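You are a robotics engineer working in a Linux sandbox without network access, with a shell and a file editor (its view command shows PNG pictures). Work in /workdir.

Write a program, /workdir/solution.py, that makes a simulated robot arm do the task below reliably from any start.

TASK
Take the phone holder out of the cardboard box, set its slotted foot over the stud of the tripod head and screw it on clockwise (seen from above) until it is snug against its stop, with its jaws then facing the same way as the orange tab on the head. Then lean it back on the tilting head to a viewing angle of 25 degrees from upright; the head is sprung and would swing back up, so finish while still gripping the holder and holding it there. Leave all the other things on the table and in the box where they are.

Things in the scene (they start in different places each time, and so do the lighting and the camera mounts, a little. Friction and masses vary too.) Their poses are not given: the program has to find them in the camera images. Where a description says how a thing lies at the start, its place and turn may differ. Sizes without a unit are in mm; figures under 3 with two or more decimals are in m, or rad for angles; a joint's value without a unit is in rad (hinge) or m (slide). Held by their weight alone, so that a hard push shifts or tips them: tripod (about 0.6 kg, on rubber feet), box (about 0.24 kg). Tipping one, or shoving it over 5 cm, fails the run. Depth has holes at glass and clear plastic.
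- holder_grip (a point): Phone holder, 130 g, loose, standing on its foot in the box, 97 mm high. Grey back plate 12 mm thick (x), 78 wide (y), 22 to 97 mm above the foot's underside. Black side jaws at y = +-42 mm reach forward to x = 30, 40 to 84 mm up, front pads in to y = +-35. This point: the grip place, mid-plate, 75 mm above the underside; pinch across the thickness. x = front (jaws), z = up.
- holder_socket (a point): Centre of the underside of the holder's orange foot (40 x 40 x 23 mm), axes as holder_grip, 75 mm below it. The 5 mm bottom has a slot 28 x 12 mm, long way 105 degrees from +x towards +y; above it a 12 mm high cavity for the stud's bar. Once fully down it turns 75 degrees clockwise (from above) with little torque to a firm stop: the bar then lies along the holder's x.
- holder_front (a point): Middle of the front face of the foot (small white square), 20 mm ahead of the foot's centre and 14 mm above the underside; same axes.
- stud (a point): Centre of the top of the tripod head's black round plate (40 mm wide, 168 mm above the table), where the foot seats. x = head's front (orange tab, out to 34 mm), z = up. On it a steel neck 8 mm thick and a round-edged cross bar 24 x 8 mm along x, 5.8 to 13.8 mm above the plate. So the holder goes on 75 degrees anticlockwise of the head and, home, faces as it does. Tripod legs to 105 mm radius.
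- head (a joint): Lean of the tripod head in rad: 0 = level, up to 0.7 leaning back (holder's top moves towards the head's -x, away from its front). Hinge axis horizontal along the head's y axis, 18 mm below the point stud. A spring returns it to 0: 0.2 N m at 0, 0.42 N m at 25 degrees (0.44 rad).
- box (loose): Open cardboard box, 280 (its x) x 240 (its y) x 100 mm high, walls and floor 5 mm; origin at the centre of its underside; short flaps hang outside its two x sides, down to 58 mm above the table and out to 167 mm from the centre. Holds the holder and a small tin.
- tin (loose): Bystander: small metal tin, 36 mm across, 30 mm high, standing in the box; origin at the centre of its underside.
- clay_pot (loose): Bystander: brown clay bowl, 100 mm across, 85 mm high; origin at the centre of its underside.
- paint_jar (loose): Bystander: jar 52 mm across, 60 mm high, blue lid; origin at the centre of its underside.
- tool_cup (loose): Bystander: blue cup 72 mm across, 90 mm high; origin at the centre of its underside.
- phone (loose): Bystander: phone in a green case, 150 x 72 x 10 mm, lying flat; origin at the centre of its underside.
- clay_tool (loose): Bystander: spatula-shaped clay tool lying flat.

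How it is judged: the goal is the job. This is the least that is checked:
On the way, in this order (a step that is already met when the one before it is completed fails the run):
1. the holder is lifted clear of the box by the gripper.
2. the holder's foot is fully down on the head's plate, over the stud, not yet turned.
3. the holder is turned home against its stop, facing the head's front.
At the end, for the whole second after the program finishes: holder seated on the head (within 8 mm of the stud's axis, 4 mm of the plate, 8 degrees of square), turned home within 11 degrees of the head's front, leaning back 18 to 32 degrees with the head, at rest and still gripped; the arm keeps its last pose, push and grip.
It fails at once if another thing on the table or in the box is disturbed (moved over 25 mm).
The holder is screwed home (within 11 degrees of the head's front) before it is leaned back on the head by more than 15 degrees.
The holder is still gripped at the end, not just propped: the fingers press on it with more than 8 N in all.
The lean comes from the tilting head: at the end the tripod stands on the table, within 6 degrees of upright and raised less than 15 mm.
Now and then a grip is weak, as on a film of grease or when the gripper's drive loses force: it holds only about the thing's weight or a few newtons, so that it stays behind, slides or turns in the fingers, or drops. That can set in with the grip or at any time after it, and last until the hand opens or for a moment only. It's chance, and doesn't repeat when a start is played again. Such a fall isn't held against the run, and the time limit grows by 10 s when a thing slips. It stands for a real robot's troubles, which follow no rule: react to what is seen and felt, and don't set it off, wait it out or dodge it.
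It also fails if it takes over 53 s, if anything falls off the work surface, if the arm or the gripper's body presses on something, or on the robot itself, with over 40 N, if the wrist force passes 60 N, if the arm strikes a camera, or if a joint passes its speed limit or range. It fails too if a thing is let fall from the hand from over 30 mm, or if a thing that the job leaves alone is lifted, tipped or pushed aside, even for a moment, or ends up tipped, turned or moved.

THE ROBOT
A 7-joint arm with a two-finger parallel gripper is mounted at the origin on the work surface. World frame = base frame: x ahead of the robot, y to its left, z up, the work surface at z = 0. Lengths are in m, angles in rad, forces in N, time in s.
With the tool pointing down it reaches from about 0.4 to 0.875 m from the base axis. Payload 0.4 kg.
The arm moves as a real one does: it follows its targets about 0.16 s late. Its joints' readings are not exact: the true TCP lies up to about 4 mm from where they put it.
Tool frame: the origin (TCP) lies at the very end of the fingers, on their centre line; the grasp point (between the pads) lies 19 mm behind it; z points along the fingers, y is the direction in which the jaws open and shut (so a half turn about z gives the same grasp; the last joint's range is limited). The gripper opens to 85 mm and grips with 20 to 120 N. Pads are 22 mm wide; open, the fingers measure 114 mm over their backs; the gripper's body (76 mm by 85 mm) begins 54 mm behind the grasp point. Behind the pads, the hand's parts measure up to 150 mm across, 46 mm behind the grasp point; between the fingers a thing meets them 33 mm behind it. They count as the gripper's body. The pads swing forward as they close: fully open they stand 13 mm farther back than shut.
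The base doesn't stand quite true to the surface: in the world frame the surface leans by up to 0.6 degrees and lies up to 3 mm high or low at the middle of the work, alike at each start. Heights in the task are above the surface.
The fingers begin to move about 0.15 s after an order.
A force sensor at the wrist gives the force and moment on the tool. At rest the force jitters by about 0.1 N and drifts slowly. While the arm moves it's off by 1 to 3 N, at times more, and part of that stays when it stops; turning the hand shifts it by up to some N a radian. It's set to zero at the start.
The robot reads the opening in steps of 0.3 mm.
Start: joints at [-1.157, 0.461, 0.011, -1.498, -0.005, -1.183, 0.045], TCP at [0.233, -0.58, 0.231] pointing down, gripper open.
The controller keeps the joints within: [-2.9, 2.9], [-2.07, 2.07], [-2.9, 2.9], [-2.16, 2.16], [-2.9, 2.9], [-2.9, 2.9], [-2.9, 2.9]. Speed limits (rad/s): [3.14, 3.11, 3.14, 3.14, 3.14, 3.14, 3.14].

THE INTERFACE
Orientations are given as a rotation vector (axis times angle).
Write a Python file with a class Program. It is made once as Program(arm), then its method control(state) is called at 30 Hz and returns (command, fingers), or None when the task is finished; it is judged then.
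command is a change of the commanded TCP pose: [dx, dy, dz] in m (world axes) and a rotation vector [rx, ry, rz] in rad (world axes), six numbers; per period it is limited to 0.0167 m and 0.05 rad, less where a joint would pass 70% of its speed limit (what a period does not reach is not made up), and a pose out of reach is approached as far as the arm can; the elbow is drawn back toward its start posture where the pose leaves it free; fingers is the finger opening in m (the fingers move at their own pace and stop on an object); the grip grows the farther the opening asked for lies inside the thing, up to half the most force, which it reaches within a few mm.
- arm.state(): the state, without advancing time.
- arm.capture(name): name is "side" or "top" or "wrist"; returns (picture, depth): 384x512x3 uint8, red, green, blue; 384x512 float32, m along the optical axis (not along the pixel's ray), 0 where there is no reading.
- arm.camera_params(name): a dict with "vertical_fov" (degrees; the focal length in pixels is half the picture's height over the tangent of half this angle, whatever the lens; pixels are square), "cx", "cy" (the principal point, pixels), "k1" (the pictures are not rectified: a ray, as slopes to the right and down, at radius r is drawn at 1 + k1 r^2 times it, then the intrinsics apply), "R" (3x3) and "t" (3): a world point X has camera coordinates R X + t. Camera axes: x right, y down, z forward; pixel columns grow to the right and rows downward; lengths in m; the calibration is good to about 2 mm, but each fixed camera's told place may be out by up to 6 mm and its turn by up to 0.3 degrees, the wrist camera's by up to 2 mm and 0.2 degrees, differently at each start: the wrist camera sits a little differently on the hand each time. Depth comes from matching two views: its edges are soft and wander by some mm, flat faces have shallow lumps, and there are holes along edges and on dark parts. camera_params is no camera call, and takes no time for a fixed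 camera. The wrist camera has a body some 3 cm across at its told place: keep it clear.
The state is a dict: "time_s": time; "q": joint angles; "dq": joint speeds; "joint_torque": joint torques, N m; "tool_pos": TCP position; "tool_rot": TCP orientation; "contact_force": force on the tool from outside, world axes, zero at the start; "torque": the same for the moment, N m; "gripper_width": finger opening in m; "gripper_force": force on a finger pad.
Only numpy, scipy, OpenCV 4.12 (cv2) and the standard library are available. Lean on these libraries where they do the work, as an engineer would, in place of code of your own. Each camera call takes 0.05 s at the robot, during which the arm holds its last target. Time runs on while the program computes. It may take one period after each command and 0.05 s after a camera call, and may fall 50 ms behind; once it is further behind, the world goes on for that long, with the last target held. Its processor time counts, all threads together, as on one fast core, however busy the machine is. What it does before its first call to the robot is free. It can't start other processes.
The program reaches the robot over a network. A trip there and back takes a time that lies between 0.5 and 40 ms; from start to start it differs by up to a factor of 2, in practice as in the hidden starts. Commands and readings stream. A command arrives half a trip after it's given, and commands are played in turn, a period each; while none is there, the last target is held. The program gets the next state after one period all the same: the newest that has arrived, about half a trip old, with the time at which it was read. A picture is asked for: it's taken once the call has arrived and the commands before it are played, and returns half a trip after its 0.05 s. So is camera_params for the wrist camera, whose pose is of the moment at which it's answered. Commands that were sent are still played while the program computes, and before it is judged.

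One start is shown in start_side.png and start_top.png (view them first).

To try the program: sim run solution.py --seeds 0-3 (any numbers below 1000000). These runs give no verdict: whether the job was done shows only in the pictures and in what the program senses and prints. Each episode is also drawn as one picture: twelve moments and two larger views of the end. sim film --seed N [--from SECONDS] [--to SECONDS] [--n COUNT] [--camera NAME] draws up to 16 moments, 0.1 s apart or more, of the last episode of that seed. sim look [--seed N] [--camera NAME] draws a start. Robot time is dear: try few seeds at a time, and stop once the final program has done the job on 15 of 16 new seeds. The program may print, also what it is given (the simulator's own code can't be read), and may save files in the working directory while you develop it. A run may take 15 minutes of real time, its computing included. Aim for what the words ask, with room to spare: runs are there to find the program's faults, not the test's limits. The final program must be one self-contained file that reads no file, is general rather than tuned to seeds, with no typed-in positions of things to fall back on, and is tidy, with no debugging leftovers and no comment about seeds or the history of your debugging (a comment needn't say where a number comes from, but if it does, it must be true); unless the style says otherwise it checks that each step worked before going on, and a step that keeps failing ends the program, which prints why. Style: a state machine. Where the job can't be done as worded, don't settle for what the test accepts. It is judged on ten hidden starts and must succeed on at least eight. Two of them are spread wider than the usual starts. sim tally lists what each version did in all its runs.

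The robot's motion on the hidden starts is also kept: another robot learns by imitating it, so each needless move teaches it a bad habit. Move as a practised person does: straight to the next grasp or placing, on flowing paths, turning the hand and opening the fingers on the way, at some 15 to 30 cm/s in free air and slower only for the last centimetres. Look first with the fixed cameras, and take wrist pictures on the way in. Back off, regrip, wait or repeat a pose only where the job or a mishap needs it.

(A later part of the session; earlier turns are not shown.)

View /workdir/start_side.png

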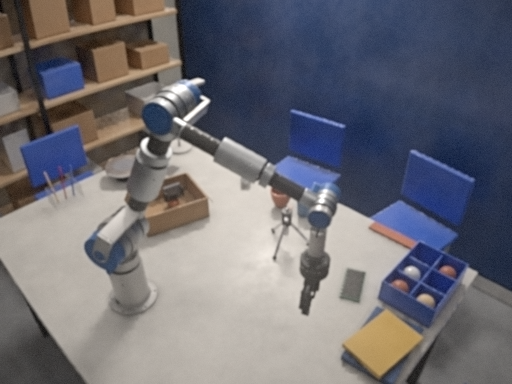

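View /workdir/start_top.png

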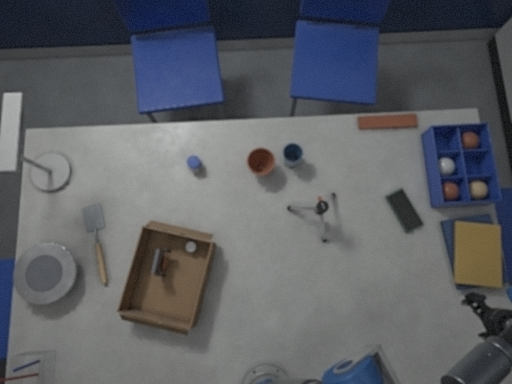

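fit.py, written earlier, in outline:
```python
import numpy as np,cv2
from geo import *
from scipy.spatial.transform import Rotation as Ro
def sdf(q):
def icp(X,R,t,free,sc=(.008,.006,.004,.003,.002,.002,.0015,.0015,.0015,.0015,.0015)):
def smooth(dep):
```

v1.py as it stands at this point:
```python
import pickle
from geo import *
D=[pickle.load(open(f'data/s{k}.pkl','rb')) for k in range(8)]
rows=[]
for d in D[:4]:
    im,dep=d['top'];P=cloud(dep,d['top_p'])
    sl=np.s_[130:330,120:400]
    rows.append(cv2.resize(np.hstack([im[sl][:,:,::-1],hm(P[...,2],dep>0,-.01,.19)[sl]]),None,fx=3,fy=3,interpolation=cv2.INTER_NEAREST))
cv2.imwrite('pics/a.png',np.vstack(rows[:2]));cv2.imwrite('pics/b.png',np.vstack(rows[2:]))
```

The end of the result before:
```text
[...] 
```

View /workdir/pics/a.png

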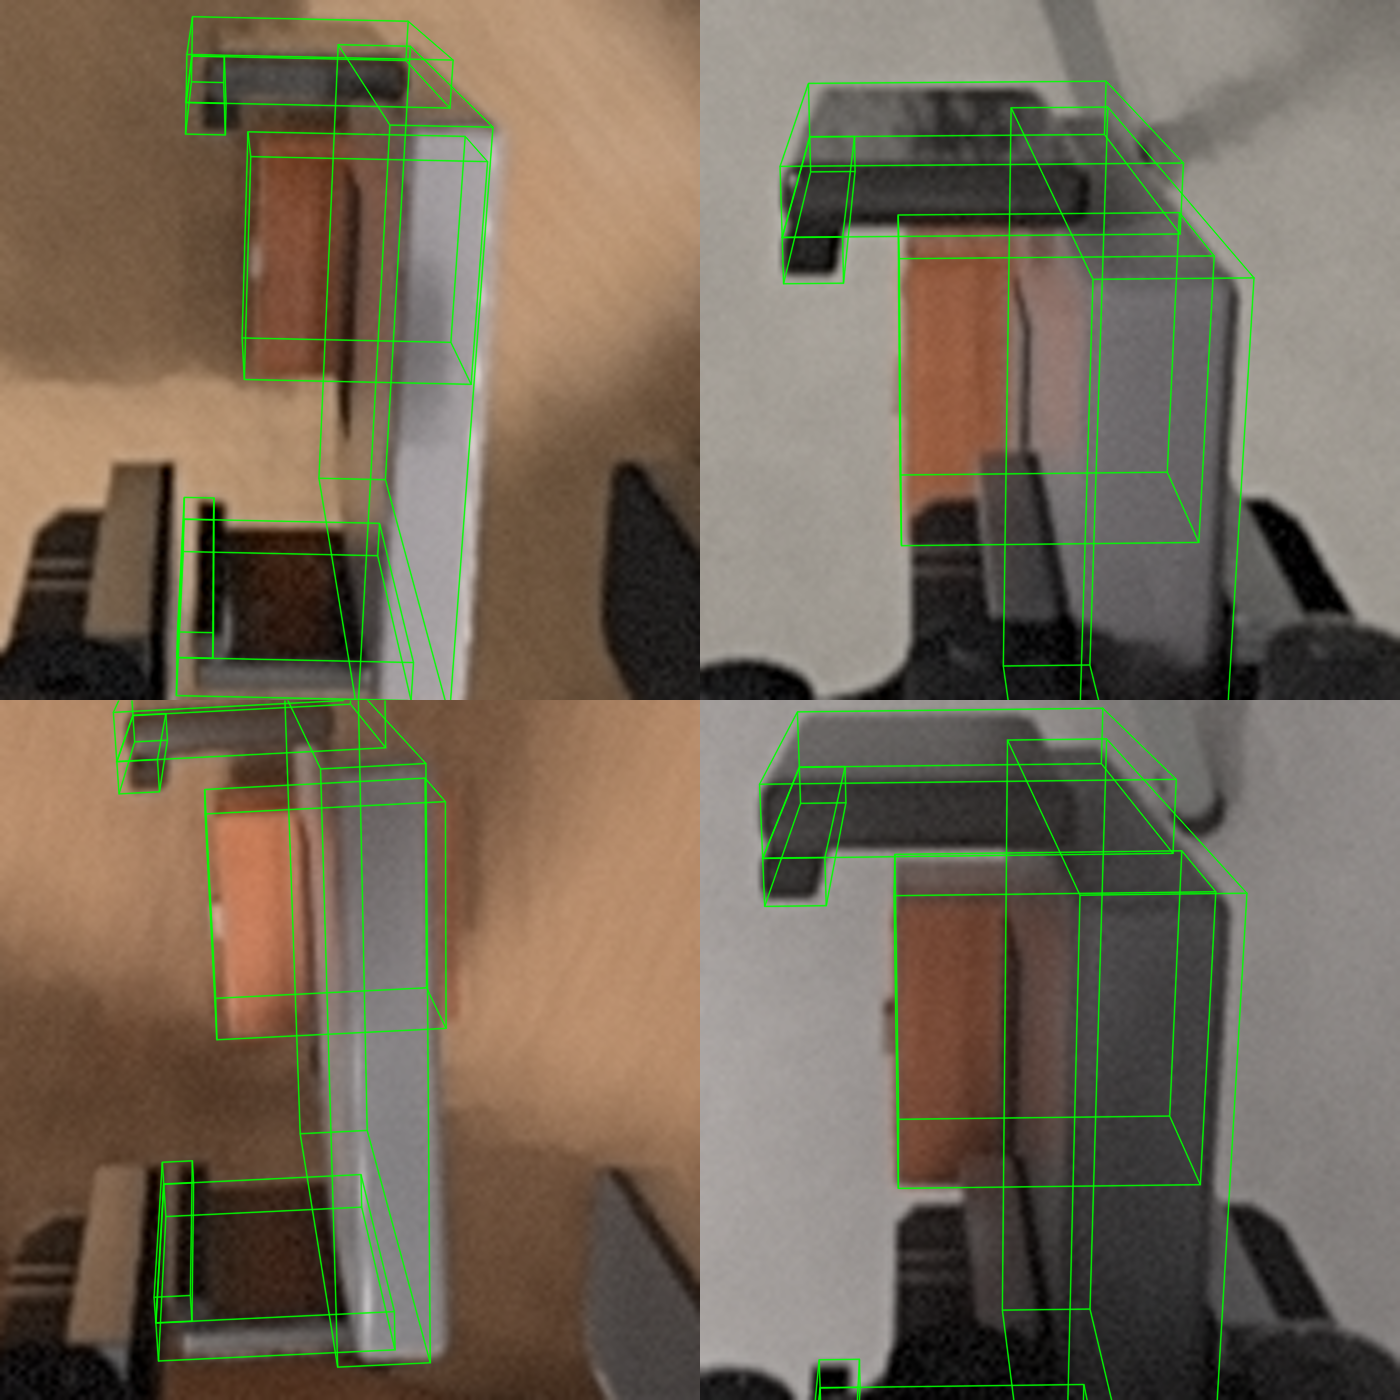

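```bash
cd /workdir; cat > v4.py <<'E'
from fit import *
import pickle,glob
rows=[]
for f in sorted(glob.glob('data/p1_*')):
    log,pics,sv=pickle.load(open(f,'rb'))
    n,(im,dep),p,a,b=pics[6]
    P=cloud(dep,p);Rt=Ro.from_rotvec(b['tool_rot']).as_matrix();pt=b['tool_pos']
    ok=smooth(dep);T=(P[ok]-pt)@Rt;col=im[ok][:,::-1]
    q=np.c_[-T[:,1],-T[:,0],.056-T[:,2]]*1e3
    m=(abs(q[:,0])<45)&(abs(q[:,1])<60)&(q[:,2]>0)&(q[:,2]<110);q=q[m];col=col[m]
    r=[]
    for i,j,k in((0,1,2),(1,2,0),(0,2,1)):
        I=np.full((390,390,3),255,np.uint8);off=[65,65,10]
        c=hm(q[:,k][:,None],np.ones((len(q),1),bool),*[(-30,30),(-55,30),(10,110)][k])[:,0]
        I[(389-(q[:,j]+off[j])*3).astype(int),((q[:,i]+off[i])*3).astype(int)]=c
        for cc,h in zip(C*1e3,H*1e3):
            cv2.rectangle(I,(int((cc[i]-h[i]+off[i])*3),int(389-(cc[j]-h[j]+off[j])*3)),(int((cc[i]+h[i]+off[i])*3),int(389-(cc[j]+h[j]+off[j])*3)),(0,0,0))
        r.append(I)
    rows.append(np.vstack(r))
cv2.imwrite('pics/a.png',np.hstack(rows))
E
python3 v4.py
```

View /workdir/pics/a.png

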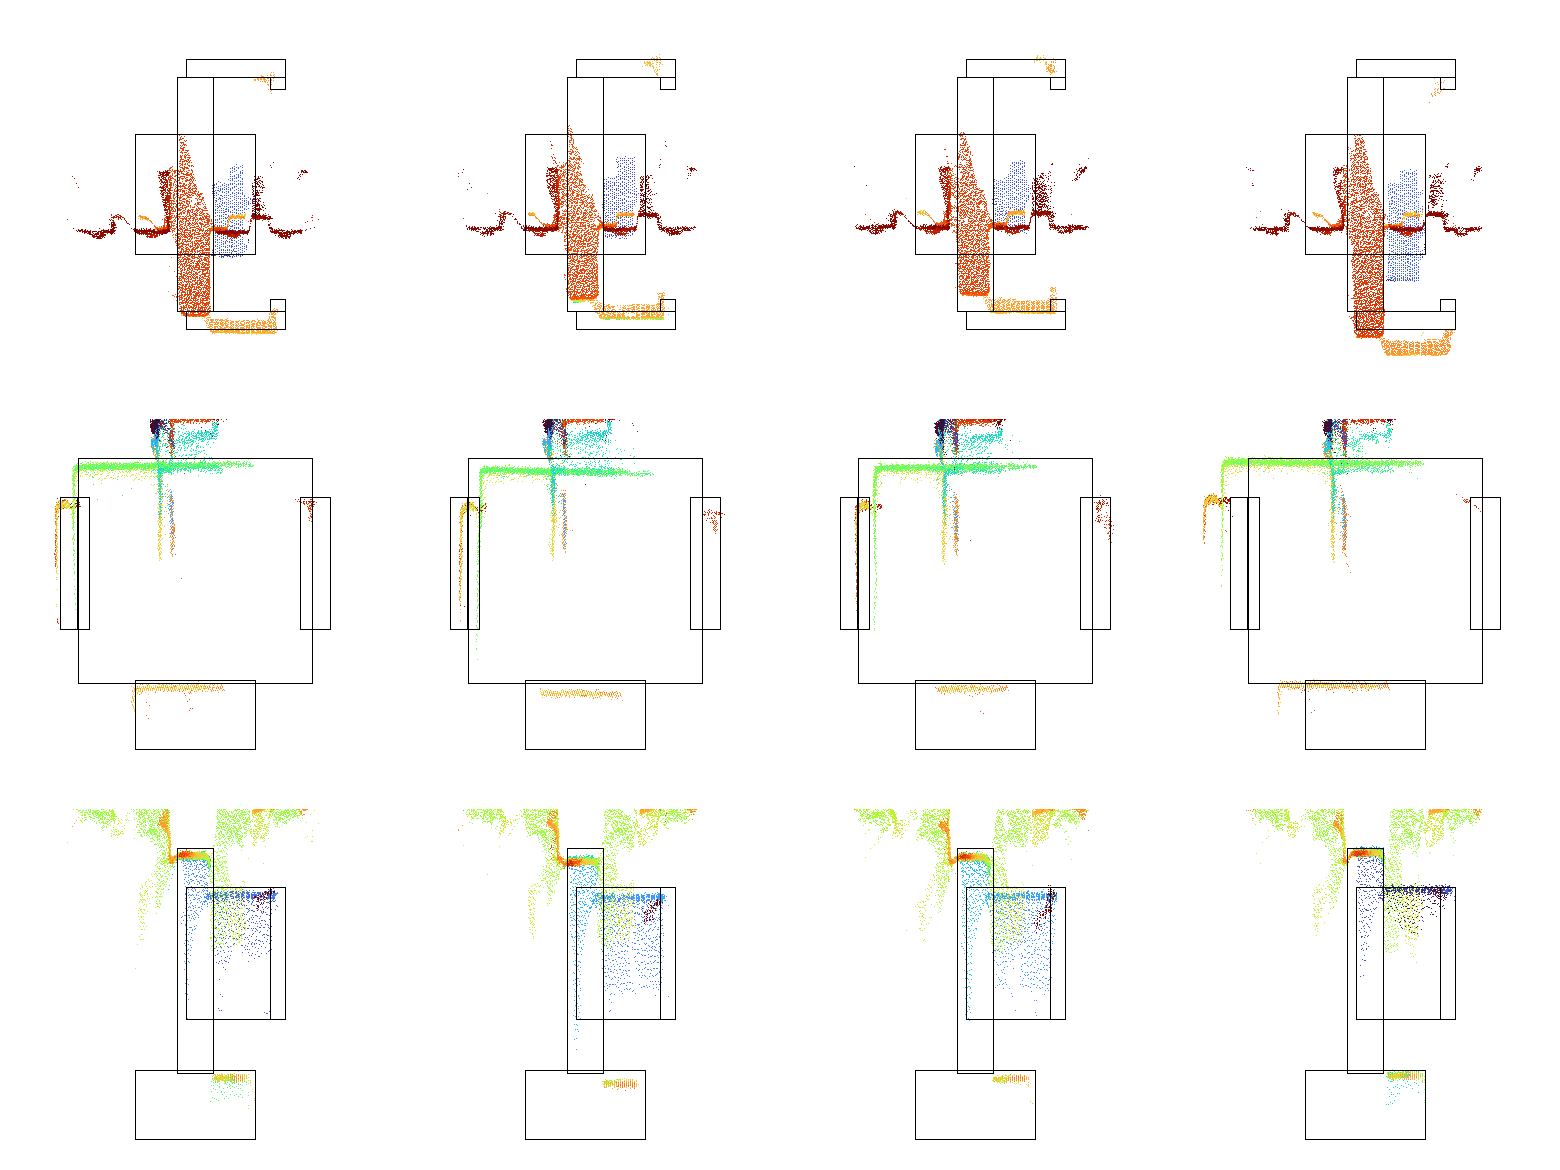

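```bash
cd /workdir; cat > solution.py <<'E'
"""Take the phone holder from the box, screw it onto the tripod head and lean it back.

A state machine. Each state is a generator that yields once per control period and
returns the next state. Motion is planned for the holder's frame (origin under its
foot, x to the front, z up) as a pose vector [x, y, z, yaw, pitch, roll]; the measured
place of the holder in the hand turns that into tool commands.
"""
from collections import deque

import cv2
import numpy as np
from scipy import ndimage
from scipy.optimize import least_squares
from scipy.signal.windows import tukey
from scipy.spatial.transform import Rotation

DT = 1 / 30
X, Y, Z, YAW, PITCH, ROLL = range(6)

# The things (m, rad).
BOX_RIM = 0.100
BOX_HALF = np.array([0.1375, 0.1175])
FOOT_HALF, FOOT_TOP = 0.020, 0.023
GRIP_HEIGHT = 0.075
PLATE_HEIGHT, PLATE_RADIUS = 0.168, 0.020
BAR_TOP = 0.0138
HINGE_DEPTH = 0.018
SCREW_TURN = np.radians(75)
LEAN = np.radians(25)
HOLDER_BLOCKS = 1e-3 * np.array([       # low and high corner, in the holder's frame
    [[-6, -39, 22], [6, 39, 97]],       # back plate
    [[-20, -20, 0], [20, 20, 23]],      # foot
    [[4, 39, 40], [30, 45, 84]],        # jaws
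    [[4, -45, 40], [30, -39, 84]],
    [[26, 35, 40], [30, 39, 84]],       # front pads
    [[26, -39, 40], [30, -35, 84]]])
HOLDER_OUTLINE = 1e-3 * np.array([[28, 41], [0, 41], [0, -41], [28, -41]])
BOX_OUTLINE = BOX_HALF * [[1, 1], [1, -1], [-1, -1], [-1, 1], [1, 1]]

# The robot.
PAD_DEPTH = 0.019
OPEN, SHUT = 0.042, 0.0
WRIST_RANGE = 2.8
MIN_REACH = 0.41
SPEED, TURN_RATE = 0.28, 1.25
LAG = 0.2
SHUTTER = 0.05


class Failure(Exception):
    """The job cannot be carried on."""


# ---------------------------------------------------------------- geometry

def wrap(angle):
    return (angle + np.pi) % (2 * np.pi) - np.pi


def rot2(angle):
    c, s = np.cos(angle), np.sin(angle)
    return np.array([[c, -s], [s, c]])


def frame(rotation, position):
    T = np.eye(4)
    T[:3, :3], T[:3, 3] = rotation, position
    return T


def apply(T, points):
    return points @ T[:3, :3].T + T[:3, 3]


def inv(T):
    return frame(T[:3, :3].T, -T[:3, :3].T @ T[:3, 3])


def to_frame(pose):
    return frame(Rotation.from_euler("ZYX", pose[3:]).as_matrix(), pose[:3])


def to_pose(T, near_yaw=0.0):
    pose = np.r_[T[:3, 3], Rotation.from_matrix(T[:3, :3]).as_euler("ZYX")]
    pose[YAW] = near_yaw + wrap(pose[YAW] - near_yaw)
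    return pose


def tool_frame(state):
    return frame(Rotation.from_rotvec(state["tool_rot"]).as_matrix(), state["tool_pos"])


def along(axis, amount):
    return np.eye(6)[axis] * amount


# Of the two ways to pinch the plate, this one keeps the last joint mid-range on the tripod.
NOMINAL_GRIP = frame([[0, -1, 0], [-1, 0, 0], [0, 0, -1]], [0, 0, GRIP_HEIGHT - PAD_DEPTH])


# ---------------------------------------------------------------- seeing

class View:
    """One picture with its depth, placed in the world."""

    def __init__(self, picture, depth, params, camera, tool=None):
        self.picture, self.depth = picture.astype(np.float32), depth
        self.camera, self.tool = camera, tool
        f = depth.shape[0] / 2 / np.tan(np.radians(params["vertical_fov"]) / 2)
        self.K = np.array([[f, 0, params["cx"]], [0, f, params["cy"]], [0, 0, 1]])
        self.lens = np.array([params["k1"], 0, 0, 0])

    def project(self, points):
        local = apply(inv(self.camera), points.reshape(-1, 3))
        pixels, _ = cv2.projectPoints(local, np.zeros(3), np.zeros(3), self.K, self.lens)
        return pixels.reshape(*points.shape[:-1], 2).astype(np.float32)

    def colours(self, grid):
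        """The picture's colours at a two-dimensional grid of world points."""
        return cv2.remap(self.picture, self.project(grid), None, cv2.INTER_LINEAR,
                         borderMode=cv2.BORDER_REPLICATE)

    def points(self, stride=1, max_step=None):
        """World points; max_step leaves out the soft depth at the edges of things."""
        good = self.depth > 0
        if max_step:
            kernel = np.ones((5, 5), np.uint8)
            nearest = cv2.erode(np.where(good, self.depth, np.float32(9)), kernel)
            good &= cv2.dilate(self.depth, kernel) - nearest < max_step
        v, u = stride * np.array(np.nonzero(good[::stride, ::stride]))
        slopes = cv2.undistortPoints(np.c_[u, v].astype(np.float32)[:, None], self.K, self.lens)
        return apply(self.camera, np.c_[slopes[:, 0], np.ones(len(u))] * self.depth[v, u, None])


def camera_frame(params):
    return inv(frame(params["R"], params["t"]))


def orangeness(colours):
    return (colours[..., 0] - colours[..., 2]) / (colours.sum(-1) + 30)


def thin(points, count):
    return points[::max(1, len(points) // count)]


def fit_table(points):
    """The table's plane, as c in z = c . (x, y, 1)."""
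    near = thin(points[abs(points[:, Z]) < 0.025], 2000)
    A = np.c_[near[:, :2], np.ones(len(near))]
    return least_squares(lambda c: A @ c - near[:, Z], np.zeros(3), jac=lambda c: A,
                         loss="cauchy", f_scale=0.003).x


def heights(points, table):
    return points[:, Z] - points[:, :2] @ table[:2] - table[2]


def rasterise(xy, cell, margin=0):
    origin = xy.min(0) - margin * cell
    index = np.round((xy - origin) / cell).astype(int)
    grid = np.zeros(index.max(0) + 1 + margin, np.float32)
    grid[tuple(index.T)] = 1
    return grid, origin, tuple(index.T)


def match_outline(xy, outline, yaws, cell, blur):
    """The place and yaw at which a polyline covers most of the points, seen from above."""
    grid, origin, _ = rasterise(xy, cell, margin=4)
    grid = cv2.GaussianBlur(grid, (0, 0), blur / cell)
    half = int(np.linalg.norm(outline, axis=1).max() / cell) + 2
    best = (-1, None, None)
    for yaw in yaws:
        template = np.zeros((2 * half + 1, 2 * half + 1), np.uint8)
        corners = (outline @ rot2(yaw).T / cell + half)[:, ::-1]
        cv2.polylines(template, [np.round(16 * corners).astype(np.int32)], False, 255, 1, cv2.LINE_AA, 4)
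        cover = cv2.filter2D(grid, -1, template / template.sum(), borderType=cv2.BORDER_CONSTANT)
        _, score, _, (col, row) = cv2.minMaxLoc(cover)
        if score > best[0]:
            best = (score, origin + cell * np.array([row, col]), yaw)
    return best[1:]


def polar_grid(centre, angles, radii):
    spokes = np.c_[np.cos(angles), np.sin(angles), np.zeros(len(angles))]
    return centre + spokes[:, None] * radii[None, :, None]


def tab_direction(view, stud):
    """The yaw of the orange tab around the stud, and how much it stands out."""
    angles = np.radians(np.arange(0, 360, 2))
    ring = polar_grid(stud - [0, 0, 0.005], angles, np.linspace(0.023, 0.031, 5))
    orange = orangeness(view.colours(ring)).mean(1)
    orange -= ndimage.grey_opening(orange, 30, mode="wrap")
    peak = ndimage.gaussian_filter1d(orange, 4, mode="wrap").argmax()
    offsets = wrap(angles - angles[peak])
    weights = np.maximum(orange - 0.3 * orange[peak], 1e-9) * (abs(offsets) < 0.5)
    return wrap(angles[peak] + np.average(offsets, weights=weights)), orange[peak]


def find_tripod(view, points, table):
    """Rough pose of the stud: a small free-standing top at the head's height, with an orange tab."""
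    high = points[heights(points, table) > PLATE_HEIGHT - 0.025]
    if not len(high):
        return None
    grid, _, index = rasterise(high[:, :2], 0.008)
    labels = ndimage.label(grid, np.ones((3, 3)))[0][index]
    found = []
    for label in np.flatnonzero(np.bincount(labels) > 25):
        top = high[labels == label]
        if np.ptp(top[:, :2], axis=0).max() > 0.09 or abs(np.median(heights(top, table)) - PLATE_HEIGHT) > 0.018:
            continue
        centre = np.median(top[:, :2], axis=0)
        stud = np.r_[centre, table @ [*centre, 1] + PLATE_HEIGHT]
        yaw, _ = tab_direction(view, stud)
        stud[:2] -= rot2(yaw) @ [0.002, 0]      # the tab draws the median towards itself
        yaw, contrast = tab_direction(view, stud)
        found.append((contrast, np.r_[stud, yaw, 0, 0]))
    return max(found, key=lambda item: item[0])[1] if found else None


def find_box(points, table):
    """Centre and yaw of the box, from its rim."""
    rim = points[abs(heights(points, table) - BOX_RIM + 0.003) < 0.017]
    if len(rim) < 100:
        return None
    return match_outline(rim[:, :2], BOX_OUTLINE, np.radians(np.arange(-90, 90, 4)), 0.008, 0.005)


def find_holder(points, table, box, near, radius):
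    """Rough pose of the standing holder, from the U that its plate and jaws make from above."""
    height = heights(points, table)
    in_box = abs((points[:, :2] - box[0]) @ rot2(box[1]))
    on_wall = (in_box > BOX_HALF - 0.016).any(1) & (in_box < BOX_HALF + [0.04, 0.016]).all(1)
    keep = (height > 0.065) & (height < 0.115) & ~on_wall
    keep &= np.linalg.norm(points[:, :2] - near, axis=1) < radius
    if keep.sum() < 25:
        return None
    centre, yaw = match_outline(points[keep, :2], HOLDER_OUTLINE, np.radians(np.arange(0, 360, 5)), 0.003, 0.003)
    floor = 0.005 * (abs((centre - box[0]) @ rot2(box[1])) < BOX_HALF).all()
    return np.r_[centre, table @ [*centre, 1] + floor, yaw, 0, 0]


def holder_faces(eye):
    """Low and high corners of the holder's faces that are turned towards the eye."""
    faces = []
    for block in HOLDER_BLOCKS:
        for axis in range(3):
            for side, sign in enumerate((-1, 1)):
                if sign * (eye[axis] - block[side, axis]) > 0:
                    face = block.copy()
                    face[:, axis] = block[side, axis]
                    faces.append(face)
    return np.array(faces)


def face_gaps(points, faces):
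    """The vector to each point from its nearest face."""
    gaps = points[:, None] - np.clip(points[:, None], faces[:, 0], faces[:, 1])
    return gaps[np.arange(len(points)), np.einsum("ijk,ijk->ij", gaps, gaps).argmin(1)]


def without_hand(view, points, opening):
    x, y, z = apply(inv(view.tool), points).T
    fingers = (abs(x) < 0.022) & (z < 0.004) & (abs(y) > opening / 2 - 0.002)
    return points[~fingers & (z > -0.05)]


def fit_holder(view, points, guess, free):
    """Refine the holder's frame on depth points, along the free axes of the guess.

    Returns the frame and the share of the points around it that lie on it.
    """
    local = apply(inv(guess), points)
    around = (abs(local - [0.005, 0, 0.06]) < [0.04, 0.065, 0.048]).all(1)
    local = thin(local[around], 400)
    if len(local) < 60:
        return guess, 0.0
    faces = holder_faces(apply(inv(guess), view.camera[:3, 3]))
    pivot = np.array([0, 0, GRIP_HEIGHT])

    def shift(values):
        step = np.zeros(6)
        step[free] = values
        turn = Rotation.from_euler("ZYX", step[3:]).as_matrix()
        return frame(turn, step[:3] + pivot - turn @ pivot)

    def distances(values):
        return np.linalg.norm(face_gaps(apply(inv(shift(values)), local), faces), axis=1)

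    def jacobian(values):
        moved = apply(inv(shift(values)), local)
        gaps = face_gaps(moved, faces)
        normals = gaps / (np.linalg.norm(gaps, axis=1, keepdims=True) + 1e-9)
        return -np.c_[normals, np.cross(moved - pivot, normals)[:, ::-1]][:, free]

    values = np.zeros(len(free))
    scale = np.array([0.005, 0.005, 0.005, 0.1, 0.1, 0.1])[free]
    for tolerance in (0.004, 0.001):
        values = least_squares(distances, values, jacobian, loss="soft_l1" if tolerance > 0.002 else "cauchy",
                               f_scale=tolerance, x_scale=scale, gtol=None, ftol=1e-3, max_nfev=12).x
    return guess @ shift(values), np.mean(distances(values) < 0.002)


def edge_position(contrast, steps):
    """Where each row of a contrast profile peaks, to a fraction of a step."""
    peak = contrast.argmax(1)[:, None]
    weights = np.maximum(contrast - 0.5 * contrast.max(1, keepdims=True), 1e-9)
    weights *= abs(np.arange(len(steps)) - peak) <= 5
    return weights @ steps / weights.sum(1)


def foot_edge_offset(view, holder):
    """How far the foot's front edge lies ahead of where the frame puts it, by its colour."""
    steps = np.arange(-0.005, 0.005, 0.00025)
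    x, y = np.meshgrid(FOOT_HALF + steps, np.linspace(-0.014, 0.002, 12))
    colours = view.colours(apply(holder, np.dstack([x, y, np.full_like(x, FOOT_TOP)])))
    drop = -ndimage.gaussian_filter1d(orangeness(colours), 2, order=1, mode="nearest")
    clear = drop.max(1) > 0.005
    return np.median(edge_position(drop[clear], steps)) if clear.sum() >= 4 else 0.0


def fit_stud(view, points, guess):
    """Pose of the stud: height from depth, centre from the dark plate's outline, yaw from the tab."""
    top = points[(abs(points - guess[:3]) < [0.04, 0.04, 0.016]).all(1)]
    if len(top) < 100:
        return None
    stud = np.median(top, axis=0)
    angles = np.radians(np.arange(0, 360, 6))
    radii = np.arange(0.0145, 0.027, 0.00025)
    for _ in range(2):
        ring = abs(np.linalg.norm(top[:, :2] - stud[:2], axis=1) - 0.015) < 0.003
        if ring.sum() < 20:
            return None
        stud[Z] = np.median(top[ring, Z])
        grey = view.colours(polar_grid(stud, angles, radii)).mean(-1)
        edge = edge_position(ndimage.gaussian_filter1d(grey, 2, order=1, mode="nearest"), radii)
        rim = edge[:, None] * np.c_[np.cos(angles), np.sin(angles)]
        circle = least_squares(lambda c: np.linalg.norm(rim - c[:2], axis=1) - c[2], [0, 0, PLATE_RADIUS],
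                               loss="cauchy", f_scale=0.0003, x_scale=0.001, gtol=None, ftol=1e-4)
        stud[:2] += circle.x[:2]
    yaw, contrast = tab_direction(view, stud)
    if abs(circle.x[2] - PLATE_RADIUS) > 0.0015 or np.mean(abs(circle.fun) < 0.0007) < 0.5 or contrast < 0.04:
        return None
    return np.r_[stud, guess[YAW] + wrap(yaw - guess[YAW]), 0, 0]


# ---------------------------------------------------------------- moving

class Path:
    """The commanded pose and its coming steps. Moves that overlap in time add up, and so blend."""

    def __init__(self, pose):
        self.pose = pose
        self.steps = np.zeros((0, 6))

    @property
    def goal(self):
        return self.pose + self.steps.sum(0)

    @property
    def time_left(self):
        return len(self.steps) * DT

    def add(self, change, speed=SPEED, rate=TURN_RATE, ramp=0.5, bow=None):
        """Start a smooth move now; bow is its sideways swing at the half-way point."""
        cruise = max(np.linalg.norm(change[:3]) / speed, np.linalg.norm(change[3:]) / rate)
        ramp = np.clip(np.sqrt(ramp * cruise), 0.1, ramp)
        count = int(np.ceil((max(cruise, ramp) + ramp) / DT))
        done = np.cumsum(tukey(count + 2, min(1, 2 * ramp / (count * DT)))[:-1])
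        done /= done[-1]
        steps = np.outer(np.diff(done), change)
        if bow is not None:
            steps[:, :2] += np.outer(np.diff(4 * done * (1 - done)), bow)
        self.steps = np.pad(self.steps, ((0, max(0, count - len(self.steps))), (0, 0)))
        self.steps[:count] += steps

    def aim(self, target, **how):
        self.add(target - self.goal, **how)

    def travel(self, target):
        """Move level to above the target, swinging out if the straight line passes too near the base."""
        start, change = self.goal, target - self.goal
        change[Z] = 0
        middle = start[:2] + change[:2] / 2
        reach = np.linalg.norm(middle)
        self.add(change, bow=middle / reach * max(0, MIN_REACH - reach))

    def stop(self):
        self.steps = self.steps[:0]

    def advance(self):
        self.pose = self.pose + self.steps[:1].sum(0)
        self.steps = self.steps[1:]


# ---------------------------------------------------------------- the job

class Program:
    def __init__(self, arm):
        self.arm = arm
        self.lens = arm.camera_params("wrist")
        self.state = arm.state()
        self.sent = tool_frame(self.state)
        self.mount = inv(self.sent) @ camera_frame(self.lens)
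        self.grip = NOMINAL_GRIP
        self.path = Path(to_pose(self.sent @ self.grip))
        self.fingers = self.state["gripper_width"]
        self.wrenches = deque(maxlen=8)
        self.zero = np.zeros(6)
        self.tries = {}
        self.table = self.box = self.holder = self.stud = None
        self.machine = self.run(self.survey)

    def control(self, state):
        self.state = state
        self.wrenches.append(np.r_[state["contact_force"], state["torque"]])
        try:
            next(self.machine)
        except StopIteration:
            return None
        except Failure as reason:
            print(f"Gave up at {state['time_s']:.1f} s: {reason}")
            return None
        self.path.advance()
        tool = to_frame(self.path.pose) @ inv(self.grip)
        turn = Rotation.from_matrix(tool[:3, :3] @ self.sent[:3, :3].T).as_rotvec()
        command = np.r_[tool[:3, 3] - self.sent[:3, 3], turn]
        self.sent = tool
        return command, self.fingers

    def run(self, step):
        while step:
            step = yield from step()

    # ------------------------------------------------------------ helpers

    def retry(self, step, reason, limit=3):
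        self.tries[reason] = self.tries.get(reason, 0) + 1
        if self.tries[reason] > limit:
            raise Failure(reason)
        print(f"{self.state['time_s']:.1f} s: {reason}; trying again")
        return step

    @property
    def actual(self):
        """The holder frame's pose by the arm's readings."""
        return to_pose(tool_frame(self.state) @ self.grip, self.path.pose[YAW])

    @property
    def wrench(self):
        return np.mean(list(self.wrenches)[-2:], axis=0) - self.zero

    def tare(self):
        self.zero = np.mean(self.wrenches, axis=0)

    def set_grip(self, grip):
        """Plan from now on for a holder that sits like this in the hand. The tool stays put."""
        self.path.pose = to_pose(to_frame(self.path.pose) @ inv(self.grip) @ grip, self.path.pose[YAW])
        self.grip = grip

    def wait(self, seconds):
        for _ in range(round(seconds / DT)):
            yield

    def follow(self, until_left=0.0):
        while self.path.time_left > until_left:
            yield

    def look(self):
        """A wrist picture, placed by the arm's pose at the moment it was taken."""
        before = self.arm.state()
        picture, depth = self.arm.capture("wrist")
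        after = self.arm.state()
        share = np.clip(1 - SHUTTER / max(after["time_s"] - before["time_s"], SHUTTER), 0, 1)
        start = tool_frame(before)
        moved = inv(start) @ tool_frame(after)
        turn = Rotation.from_matrix(moved[:3, :3]) ** share
        tool = start @ frame(turn.as_matrix(), share * moved[:3, 3])
        return View(picture, depth, self.lens, tool @ self.mount, tool)

    def see_holder(self, view, points, guess, free):
        holder, share = fit_holder(view, without_hand(view, points, self.state["gripper_width"]), guess, free)
        return holder if share > 0.7 else None

    def measure_grip(self, view, points):
        """Update where the holder sits in the hand; False if it is not seen there."""
        holder = self.see_holder(view, points, view.tool @ self.grip, [X, Y, Z, ROLL])
        if holder is None:
            return False
        holder = holder @ to_frame(along(X, foot_edge_offset(view, holder)))
        self.set_grip(inv(view.tool) @ holder)
        return True

    def reachable(self, holder):
        """The holder's pose with its yaw held within the last joint's range.

        In the narrow sector beyond that range, the closing pads turn the holder the rest of the way.
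        """
        centre = np.arctan2(holder[Y], holder[X]) + np.pi / 2
        pose = holder.copy()
        pose[YAW] = centre + np.clip(wrap(holder[YAW] - centre), -WRIST_RANGE, WRIST_RANGE)
        return pose

    # ------------------------------------------------------------ states

    def survey(self):
        """Find the table, the tripod, the box and the holder with the top camera."""
        params = self.arm.camera_params("top")
        view = View(*self.arm.capture("top"), params, camera_frame(params))
        points = view.points()
        reach = np.linalg.norm(points[:, :2], axis=1)
        points = points[(reach > 0.2) & (reach < 0.95) & (points[:, X] > 0.1)]
        self.table = fit_table(points)
        self.stud = find_tripod(view, points, self.table)
        self.box = find_box(points, self.table)
        if self.box is not None:
            inside = (abs((points[:, :2] - self.box[0]) @ rot2(self.box[1])) < BOX_HALF).all(1)
            self.holder = find_holder(points[inside], self.table, self.box, self.box[0], 0.2)
        if self.stud is None or self.holder is None:
            yield
            return self.retry(self.survey, "the top camera does not show the tripod and the holder")
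        return self.reach

    def reach(self):
        """Go to above the holder, turning the hand and setting the fingers on the way."""
        self.fingers = OPEN
        target = self.reachable(self.holder)
        self.path.travel(target)
        while np.linalg.norm((target - self.path.pose)[:2]) > 0.09:
            yield
        self.path.add(along(Z, target[Z] + 0.095 - self.path.goal[Z]), speed=0.15)
        yield from self.follow(until_left=0.2)
        return self.grasp

    def grasp(self):
        """Correct the aim with a wrist picture, go down and pinch the plate."""
        view = self.look()
        yield
        points = view.points(stride=2, max_step=0.012)
        holder = self.see_holder(view, points, to_frame(self.holder), [X, Y, Z, YAW])
        if holder is None:
            raise Failure("the wrist camera does not show the holder")
        self.holder = to_pose(holder, self.path.pose[YAW])
        target = self.holder
        self.path.add((target - self.path.goal) * [1, 1, 0, 1, 1, 1], speed=0.06, ramp=0.25)
        self.path.aim(target, speed=0.17, ramp=0.45)
        yield from self.follow(until_left=0.1)
        self.fingers = SHUT
        for _ in range(30):
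            yield
            if self.state["gripper_force"] > 40:
                break
        return self.carry

    def carry(self):
        """Lift the holder out and bring it to where the wrist camera looks down on the stud."""
        target = self.stud + along(Z, BAR_TOP + 0.02) + along(YAW, SCREW_TURN)
        target[:2] += rot2(target[YAW]) @ [0, 0.068]
        self.path.add(along(Z, target[Z] - self.path.goal[Z]))
        while self.path.pose[Z] < BOX_RIM + 0.01:
            yield
        self.path.travel(target)
        yield from self.follow()
        return self.align

    def align(self):
        """Measure stud and holder in one picture, so that the camera's errors cancel, and line them up."""
        view = self.look()
        yield
        points = view.points(stride=2, max_step=0.012)
        stud = fit_stud(view, points, self.stud)
        yield
        if stud is None or not self.measure_grip(view, points):
            raise Failure("no stud")
        self.stud = stud
        self.path.aim(stud + along(Z, BAR_TOP + 0.008) + along(YAW, SCREW_TURN), speed=0.15, ramp=0.35)
        yield from self.follow()
        return self.insert

    def insert(self):
        """Lower the foot over the stud until it rests on the plate."""
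        for tick in range(150):
            error = self.stud - self.actual
            height = self.path.pose[Z] - self.stud[Z]
            if tick <= 8:
                self.tare()
            if tick > 6 and -error[Z] > BAR_TOP - 0.002:
                self.path.pose[:2] += 0.12 * error[:2]
            if self.wrench[Z] > 3:
                break
            self.path.pose[Z] -= DT * np.clip(4 * height, 0.005, 0.025)
            yield
        yield from self.wait(0.5)
        self.look()
        return self.screw

    def screw(self):
        """Turn clockwise until the stop is felt."""
        self.zero[5] = self.wrenches[-1][5]
        self.path.add(along(YAW, -SCREW_TURN + 0.1), rate=0.9, ramp=0.35)
        yield from self.follow(0.1)
        for _ in range(90):
            self.path.pose[YAW] -= 0.1 * DT
            if self.wrench[5] > 0.2:
                break
            yield
        yield from self.wait(0.5)
        self.look()
        return self.lean

    def lean(self):
        """Swing the holder back about the head's hinge."""
        start = to_frame(self.path.pose)
        hinge = to_frame(along(Z, -HINGE_DEPTH))
        swing = Path(np.zeros(6))
        swing.add(along(PITCH, -LEAN), rate=0.35)
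        while swing.time_left:
            swing.advance()
            self.path.pose = to_pose(start @ hinge @ to_frame(swing.pose) @ inv(hinge), self.path.pose[YAW])
            yield
        yield from self.wait(0.5)
        self.look()
        return None
E
cat > devtail.txt <<'E'


import pickle as _pk, time as _tm, os as _os
_Base = Program
class _Arm:
    def __init__(s, arm, owner): s.a=arm; s.o=owner
    def state(s): return s.a.state()
    def camera_params(s,n): return s.a.camera_params(n)
    def capture(s,n):
        b=s.a.state(); r=s.a.capture(n); s.o.pics.append(dict(cam=n,im=r[0],dep=r[1],before=b,after=s.a.state(),step=s.o.name,grip=s.o.grip.copy(),holder=s.o.holder,stud=s.o.stud,p=s.a.camera_params(n) if n!='wrist' else None)); return r
class Program(_Base):
    def __init__(s, arm):
        s.log=[];s.pics=[];s.name='';s.ev=[]
        super().__init__(_Arm(arm,s))
        s.key=None
    def run(s, step):
        while step:
            s.name=step.__name__; s.ev.append('%s@%.1f'%(s.name,s.state['time_s']))
            step = yield from step()
    def control(s, st):
        t=_tm.process_time()
        try: r=super().control(st)
        except Exception:
            s.dump(); raise
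        if s.key is None and s.stud is not None: s.key='%03d_%+04d'%(s.stud[0]*1e3,s.stud[1]*1e3)
        s.log.append(dict(st,name=s.name,pose=s.path.pose.copy(),actual=s.actual,wrench=s.wrench,fingers=s.fingers,cpu=_tm.process_time()-t,stud=s.stud))
        if r is None:
            for n in ('side','top'): s.arm.capture(n)
            s.dump()
        elif len(s.log)%300==0 and st['time_s']>35: s.dump(False)
        return r
    def dump(s,say=True):
        if say:
            print(s.key,' '.join(s.ev))
            print('stud',s.stud.round(4),'grip',(to_pose(inv(NOMINAL_GRIP)@s.grip)*[1e3,1e3,1e3,57.3,57.3,57.3]).round(1))
        _os.makedirs('/workdir/data/r',exist_ok=True)
        _pk.dump(dict(log=s.log,pics=s.pics,mount=s.mount,lens=s.lens,table=s.table,box=s.box,stud=s.stud,grip=s.grip),open('/workdir/data/r/%s.pkl'%s.key,'wb'))
E
cat > t1.py <<'E'
import pickle,glob,time
from solution import *
np.set_printoptions(precision=2,suppress=True,linewidth=200)
S=np.array([1e3,1e3,1e3,57.3,57.3,57.3])
for k in range(8):
    d=pickle.load(open(f'data/s{k}.pkl','rb'));t=time.time()
    view=View(*d['top'],d['top_p'],camera_frame(d['top_p']));points=view.points()
    reach = np.linalg.norm(points[:, :2], axis=1)
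    points = points[(reach > 0.2) & (reach < 0.95) & (points[:, X] > 0.1)]
    tb=fit_table(points);st=find_tripod(view,points,tb);t1=time.time();box=find_box(points,tb);t2=time.time()
    inside = (abs((points[:, :2] - box[0]) @ rot2(box[1])) < BOX_HALF).all(1)
    print(tb*1e3,st*S,box,find_holder(points[inside],tb,box,box[0],.2)*S,'%.3f %.3f %.3f'%(t1-t,t2-t1,time.time()-t2))
for f in sorted(glob.glob('data/p1_*')):
    log,pics,sv=pickle.load(open(f,'rb'));print(f,sv[1])
    for n,(im,dep),p,a,b in pics:
        t=time.time();v=View(im,dep,p,camera_frame(p),tool_frame(b));P=v.points(2,.012);t1=time.time();Q=without_hand(v,P,b['gripper_width'])
        if n[0]=='h':
            T,sh=fit_holder(v,Q,to_frame(np.r_[sv[3][:2],.005,sv[3][2],0,0]),[X,Y,Z,YAW]);print(n,to_pose(T)*S,round(sh,2),'%.3f %.3f'%(t1-t,time.time()-t1))
        else:
            T,sh=fit_holder(v,Q,v.tool@NOMINAL_GRIP,[X,Y,Z,ROLL]);o=foot_edge_offset(v,T);g=to_pose(inv(v.tool@NOMINAL_GRIP)@T)*S;print(n,g,round(sh,2),'x %.2f'%(g[0]+o*1e3),'%.3f %.3f'%(t1-t,time.time()-t1),end=' ')
            t=time.time();s=fit_stud(v,P,np.r_[sv[1],0,0]) if n[0]=='t' else None;print(s if s is None else s*S,'%.3f'%(time.time()-t))
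E
OMP_NUM_THREADS=1 python3 t1.py
```

```text
[ 2.95  6.69 -1.88] [ 547.15 -198.2   166.42    1.84    0.      0.  ] (array([0.56, 0.28]), np.float64(-0.24434609527920614)) [512.63 270.84   6.45  95.01   0.     0.  ] 0.073 0.096 0.046
[ 3.34 -1.76  1.67] [ 503.8  -138.14  171.6    -5.26    0.      0.  ] (array([0.38, 0.27]), np.float64(0.24434609527920614)) [392.61 292.06   7.47 240.02   0.     0.  ] 0.049 0.072 0.040
[3.66 2.25 1.04] [517.11 149.44 171.28 -10.56   0.     0.  ] (array([ 0.48, -0.16]), np.float64(-0.03490658503988659)) [ 460.6  -192.68    7.29  275.02    0.      0.  ] 0.069 0.077 0.047
[ 7.58  1.53 -0.04] [541.71 194.61 172.38 -13.59   0.     0.  ] (array([ 0.48, -0.09]), np.float64(0.10471975511965978)) [ 519.53 -132.48    8.69  205.02    0.      0.  ] 0.062 0.076 0.034
[ 3.61  2.07 -5.45] [ 388.1  -257.89  163.42  -15.21    0.      0.  ] (array([0.55, 0.22]), np.float64(0.03490658503988659)) [605.87 208.85   2.17 165.01   0.     0.  ] 0.059 0.083 0.043
[ 7.39  1.25 -5.59] [473.84 -93.02 165.81 -22.51   0.     0.  ] (array([0.4 , 0.18]), np.float64(0.3839724354387525)) [429.45 203.52   2.84 145.01   0.     0.  ] 0.060 0.092 0.051
[ 4.55 -3.51 -1.07] [373.15 279.85 167.65   1.37   0.     0.  ] (array([ 0.48, -0.25]), np.float64(0.17453292519943295)) [ 463.92 -249.86    6.92  185.01    0.      0.  ] 0.052 0.088 0.045
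[ 1.63  1.07 -1.04] [436.35 197.52 167.89  -7.75   0.     0.  ] (array([ 0.42, -0.17]), np.float64(0.17453292519943295)) [ 395.06 -195.28    4.39  165.01    0.      0.  ] 0.057 0.084 0.047
data/p1_5050.pkl [ 0.51 -0.14  0.17 -0.11]
h25 [ 393.7   296.67    3.36 -117.85    0.      0.  ] 0.99 0.019 0.017
h18 [ 393.61  299.02    3.29 -115.18    0.      0.  ] 0.99 0.009 0.020
h12 [ 394.82  301.19    3.45 -116.97    0.      0.  ] 1.0 0.008 0.033
h06 [ 394.12  300.81    3.62 -117.19    0.      0.  ] 1.0 0.008 0.020
grip [-1.5  -0.76 -2.55  0.    0.    0.43] 1.0 x -1.34 0.008 0.018 None 0.000
up [-1.47 -0.47 -2.45  0.    0.    0.62] 1.0 x -1.34 0.007 0.020 None 0.000
t70 [-1.51 -0.35 -2.4   0.    0.    0.63] 0.99 x -1.30 0.009 0.018 [ 508.27 -139.79  166.7     3.89    0.      0.  ] 0.012
t45 [-1.47 -0.6  -2.52  0.    0.    0.47] 1.0 x -1.32 0.008 0.018 [ 508.34 -140.04  166.89    4.18    0.      0.  ] 0.013
t0 [-1.53 -0.62 -2.54  0.    0.    0.43] 0.99 x -1.20 0.009 0.020 None 0.002
data/p1_5190.pkl [ 0.52  0.15  0.17 -0.18]
h25 [ 460.87 -196.65    3.45  -83.11    0.      0.  ] 0.96 0.008 0.013
h18 [ 464.29 -196.83    3.59  -83.49    0.      0.  ] 0.99 0.007 0.014
h12 [ 463.59 -196.49    3.62  -81.98    0.      0.  ] 1.0 0.007 0.019
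h06 [ 463.1  -196.65    3.35  -82.2     0.      0.  ] 1.0 0.008 0.021
grip [-2.31  3.9  -2.72  0.    0.   -0.11] 1.0 x -1.89 0.008 0.020 None 0.000
up [-2.18  1.62 -4.8   0.    0.   -1.62] 1.0 x -1.89 0.008 0.022 None 0.000
t70 [-2.26  1.68 -4.71  0.    0.   -1.64] 1.0 x -1.90 0.008 0.022 [515.4  153.83 168.37 -18.84   0.     0.  ] 0.015
t45 [-2.15  1.56 -4.77  0.    0.   -1.72] 1.0 x -1.89 0.009 0.025 [515.6  153.2  168.22 -19.     0.     0.  ] 0.017
t0 [-2.2   1.84 -4.77  0.    0.   -1.49] 1.0 x -1.94 0.008 0.019 None 0.002
data/p1_5431.pkl [ 0.54  0.19  0.17 -0.24]
h25 [ 523.5  -134.95    3.46 -151.14    0.      0.  ] 0.98 0.008 0.014
h18 [ 521.68 -134.36    3.   -151.14    0.      0.  ] 0.99 0.008 0.015
h12 [ 521.3  -133.75    3.04 -150.86    0.      0.  ] 0.99 0.008 0.019
h06 [ 520.38 -134.04    2.88 -151.03    0.      0.  ] 1.0 0.008 0.016
grip [-1.86  6.1  -2.96  0.    0.    0.36] 1.0 x -1.62 0.008 0.019 None 0.000
up [-1.7   6.03 -2.97  0.    0.    0.28] 1.0 x -1.18 0.008 0.019 None 0.000
t70 [-1.78  6.35 -2.89  0.    0.    0.51] 1.0 x -1.75 0.007 0.017 [540.96 195.33 167.48 -15.85   0.     0.  ] 0.013
t45 [-1.79  6.15 -3.01  0.    0.    0.28] 1.0 x -1.77 0.007 0.018 [541.24 194.32 167.76 -15.87   0.     0.  ] 0.011
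t0 [-1.81  6.16 -2.95  0.    0.    0.34] 1.0 x -1.75 0.008 0.017 None 0.002
data/p1_5485.pkl [ 0.55 -0.2   0.17  0.06]
h25 [521.91 271.15   3.73  99.45   0.     0.  ] 0.99 0.008 0.014
h18 [522.7  266.09   3.55 101.52   0.     0.  ] 1.0 0.008 0.023
h12 [521.5  266.84   3.78  98.36   0.     0.  ] 1.0 0.009 0.018
h06 [521.87 266.94   4.09 100.02   0.     0.  ] 1.0 0.008 0.024
grip [-0.1  -9.6  -1.71  0.    0.   -0.84] 0.99 x 1.00 0.008 0.017 None 0.000
up [-0.15 -9.5  -1.7   0.    0.   -0.75] 1.0 x -0.13 0.007 0.015 None 0.000
t70 [-0.14 -9.56 -1.7   0.    0.   -0.76] 0.99 x -0.02 0.008 0.017 [ 559.6  -213.41  166.89   18.09    0.      0.  ] 0.012
t45 [-0.13 -9.33 -1.65  0.    0.   -0.66] 1.0 x -0.12 0.008 0.017 [ 559.69 -213.57  166.83   18.48    0.      0.  ] 0.012
t0 [-0.15 -9.37 -1.68  0.    0.   -0.75] 1.0 x -0.08 0.008 0.017 None 0.002
```

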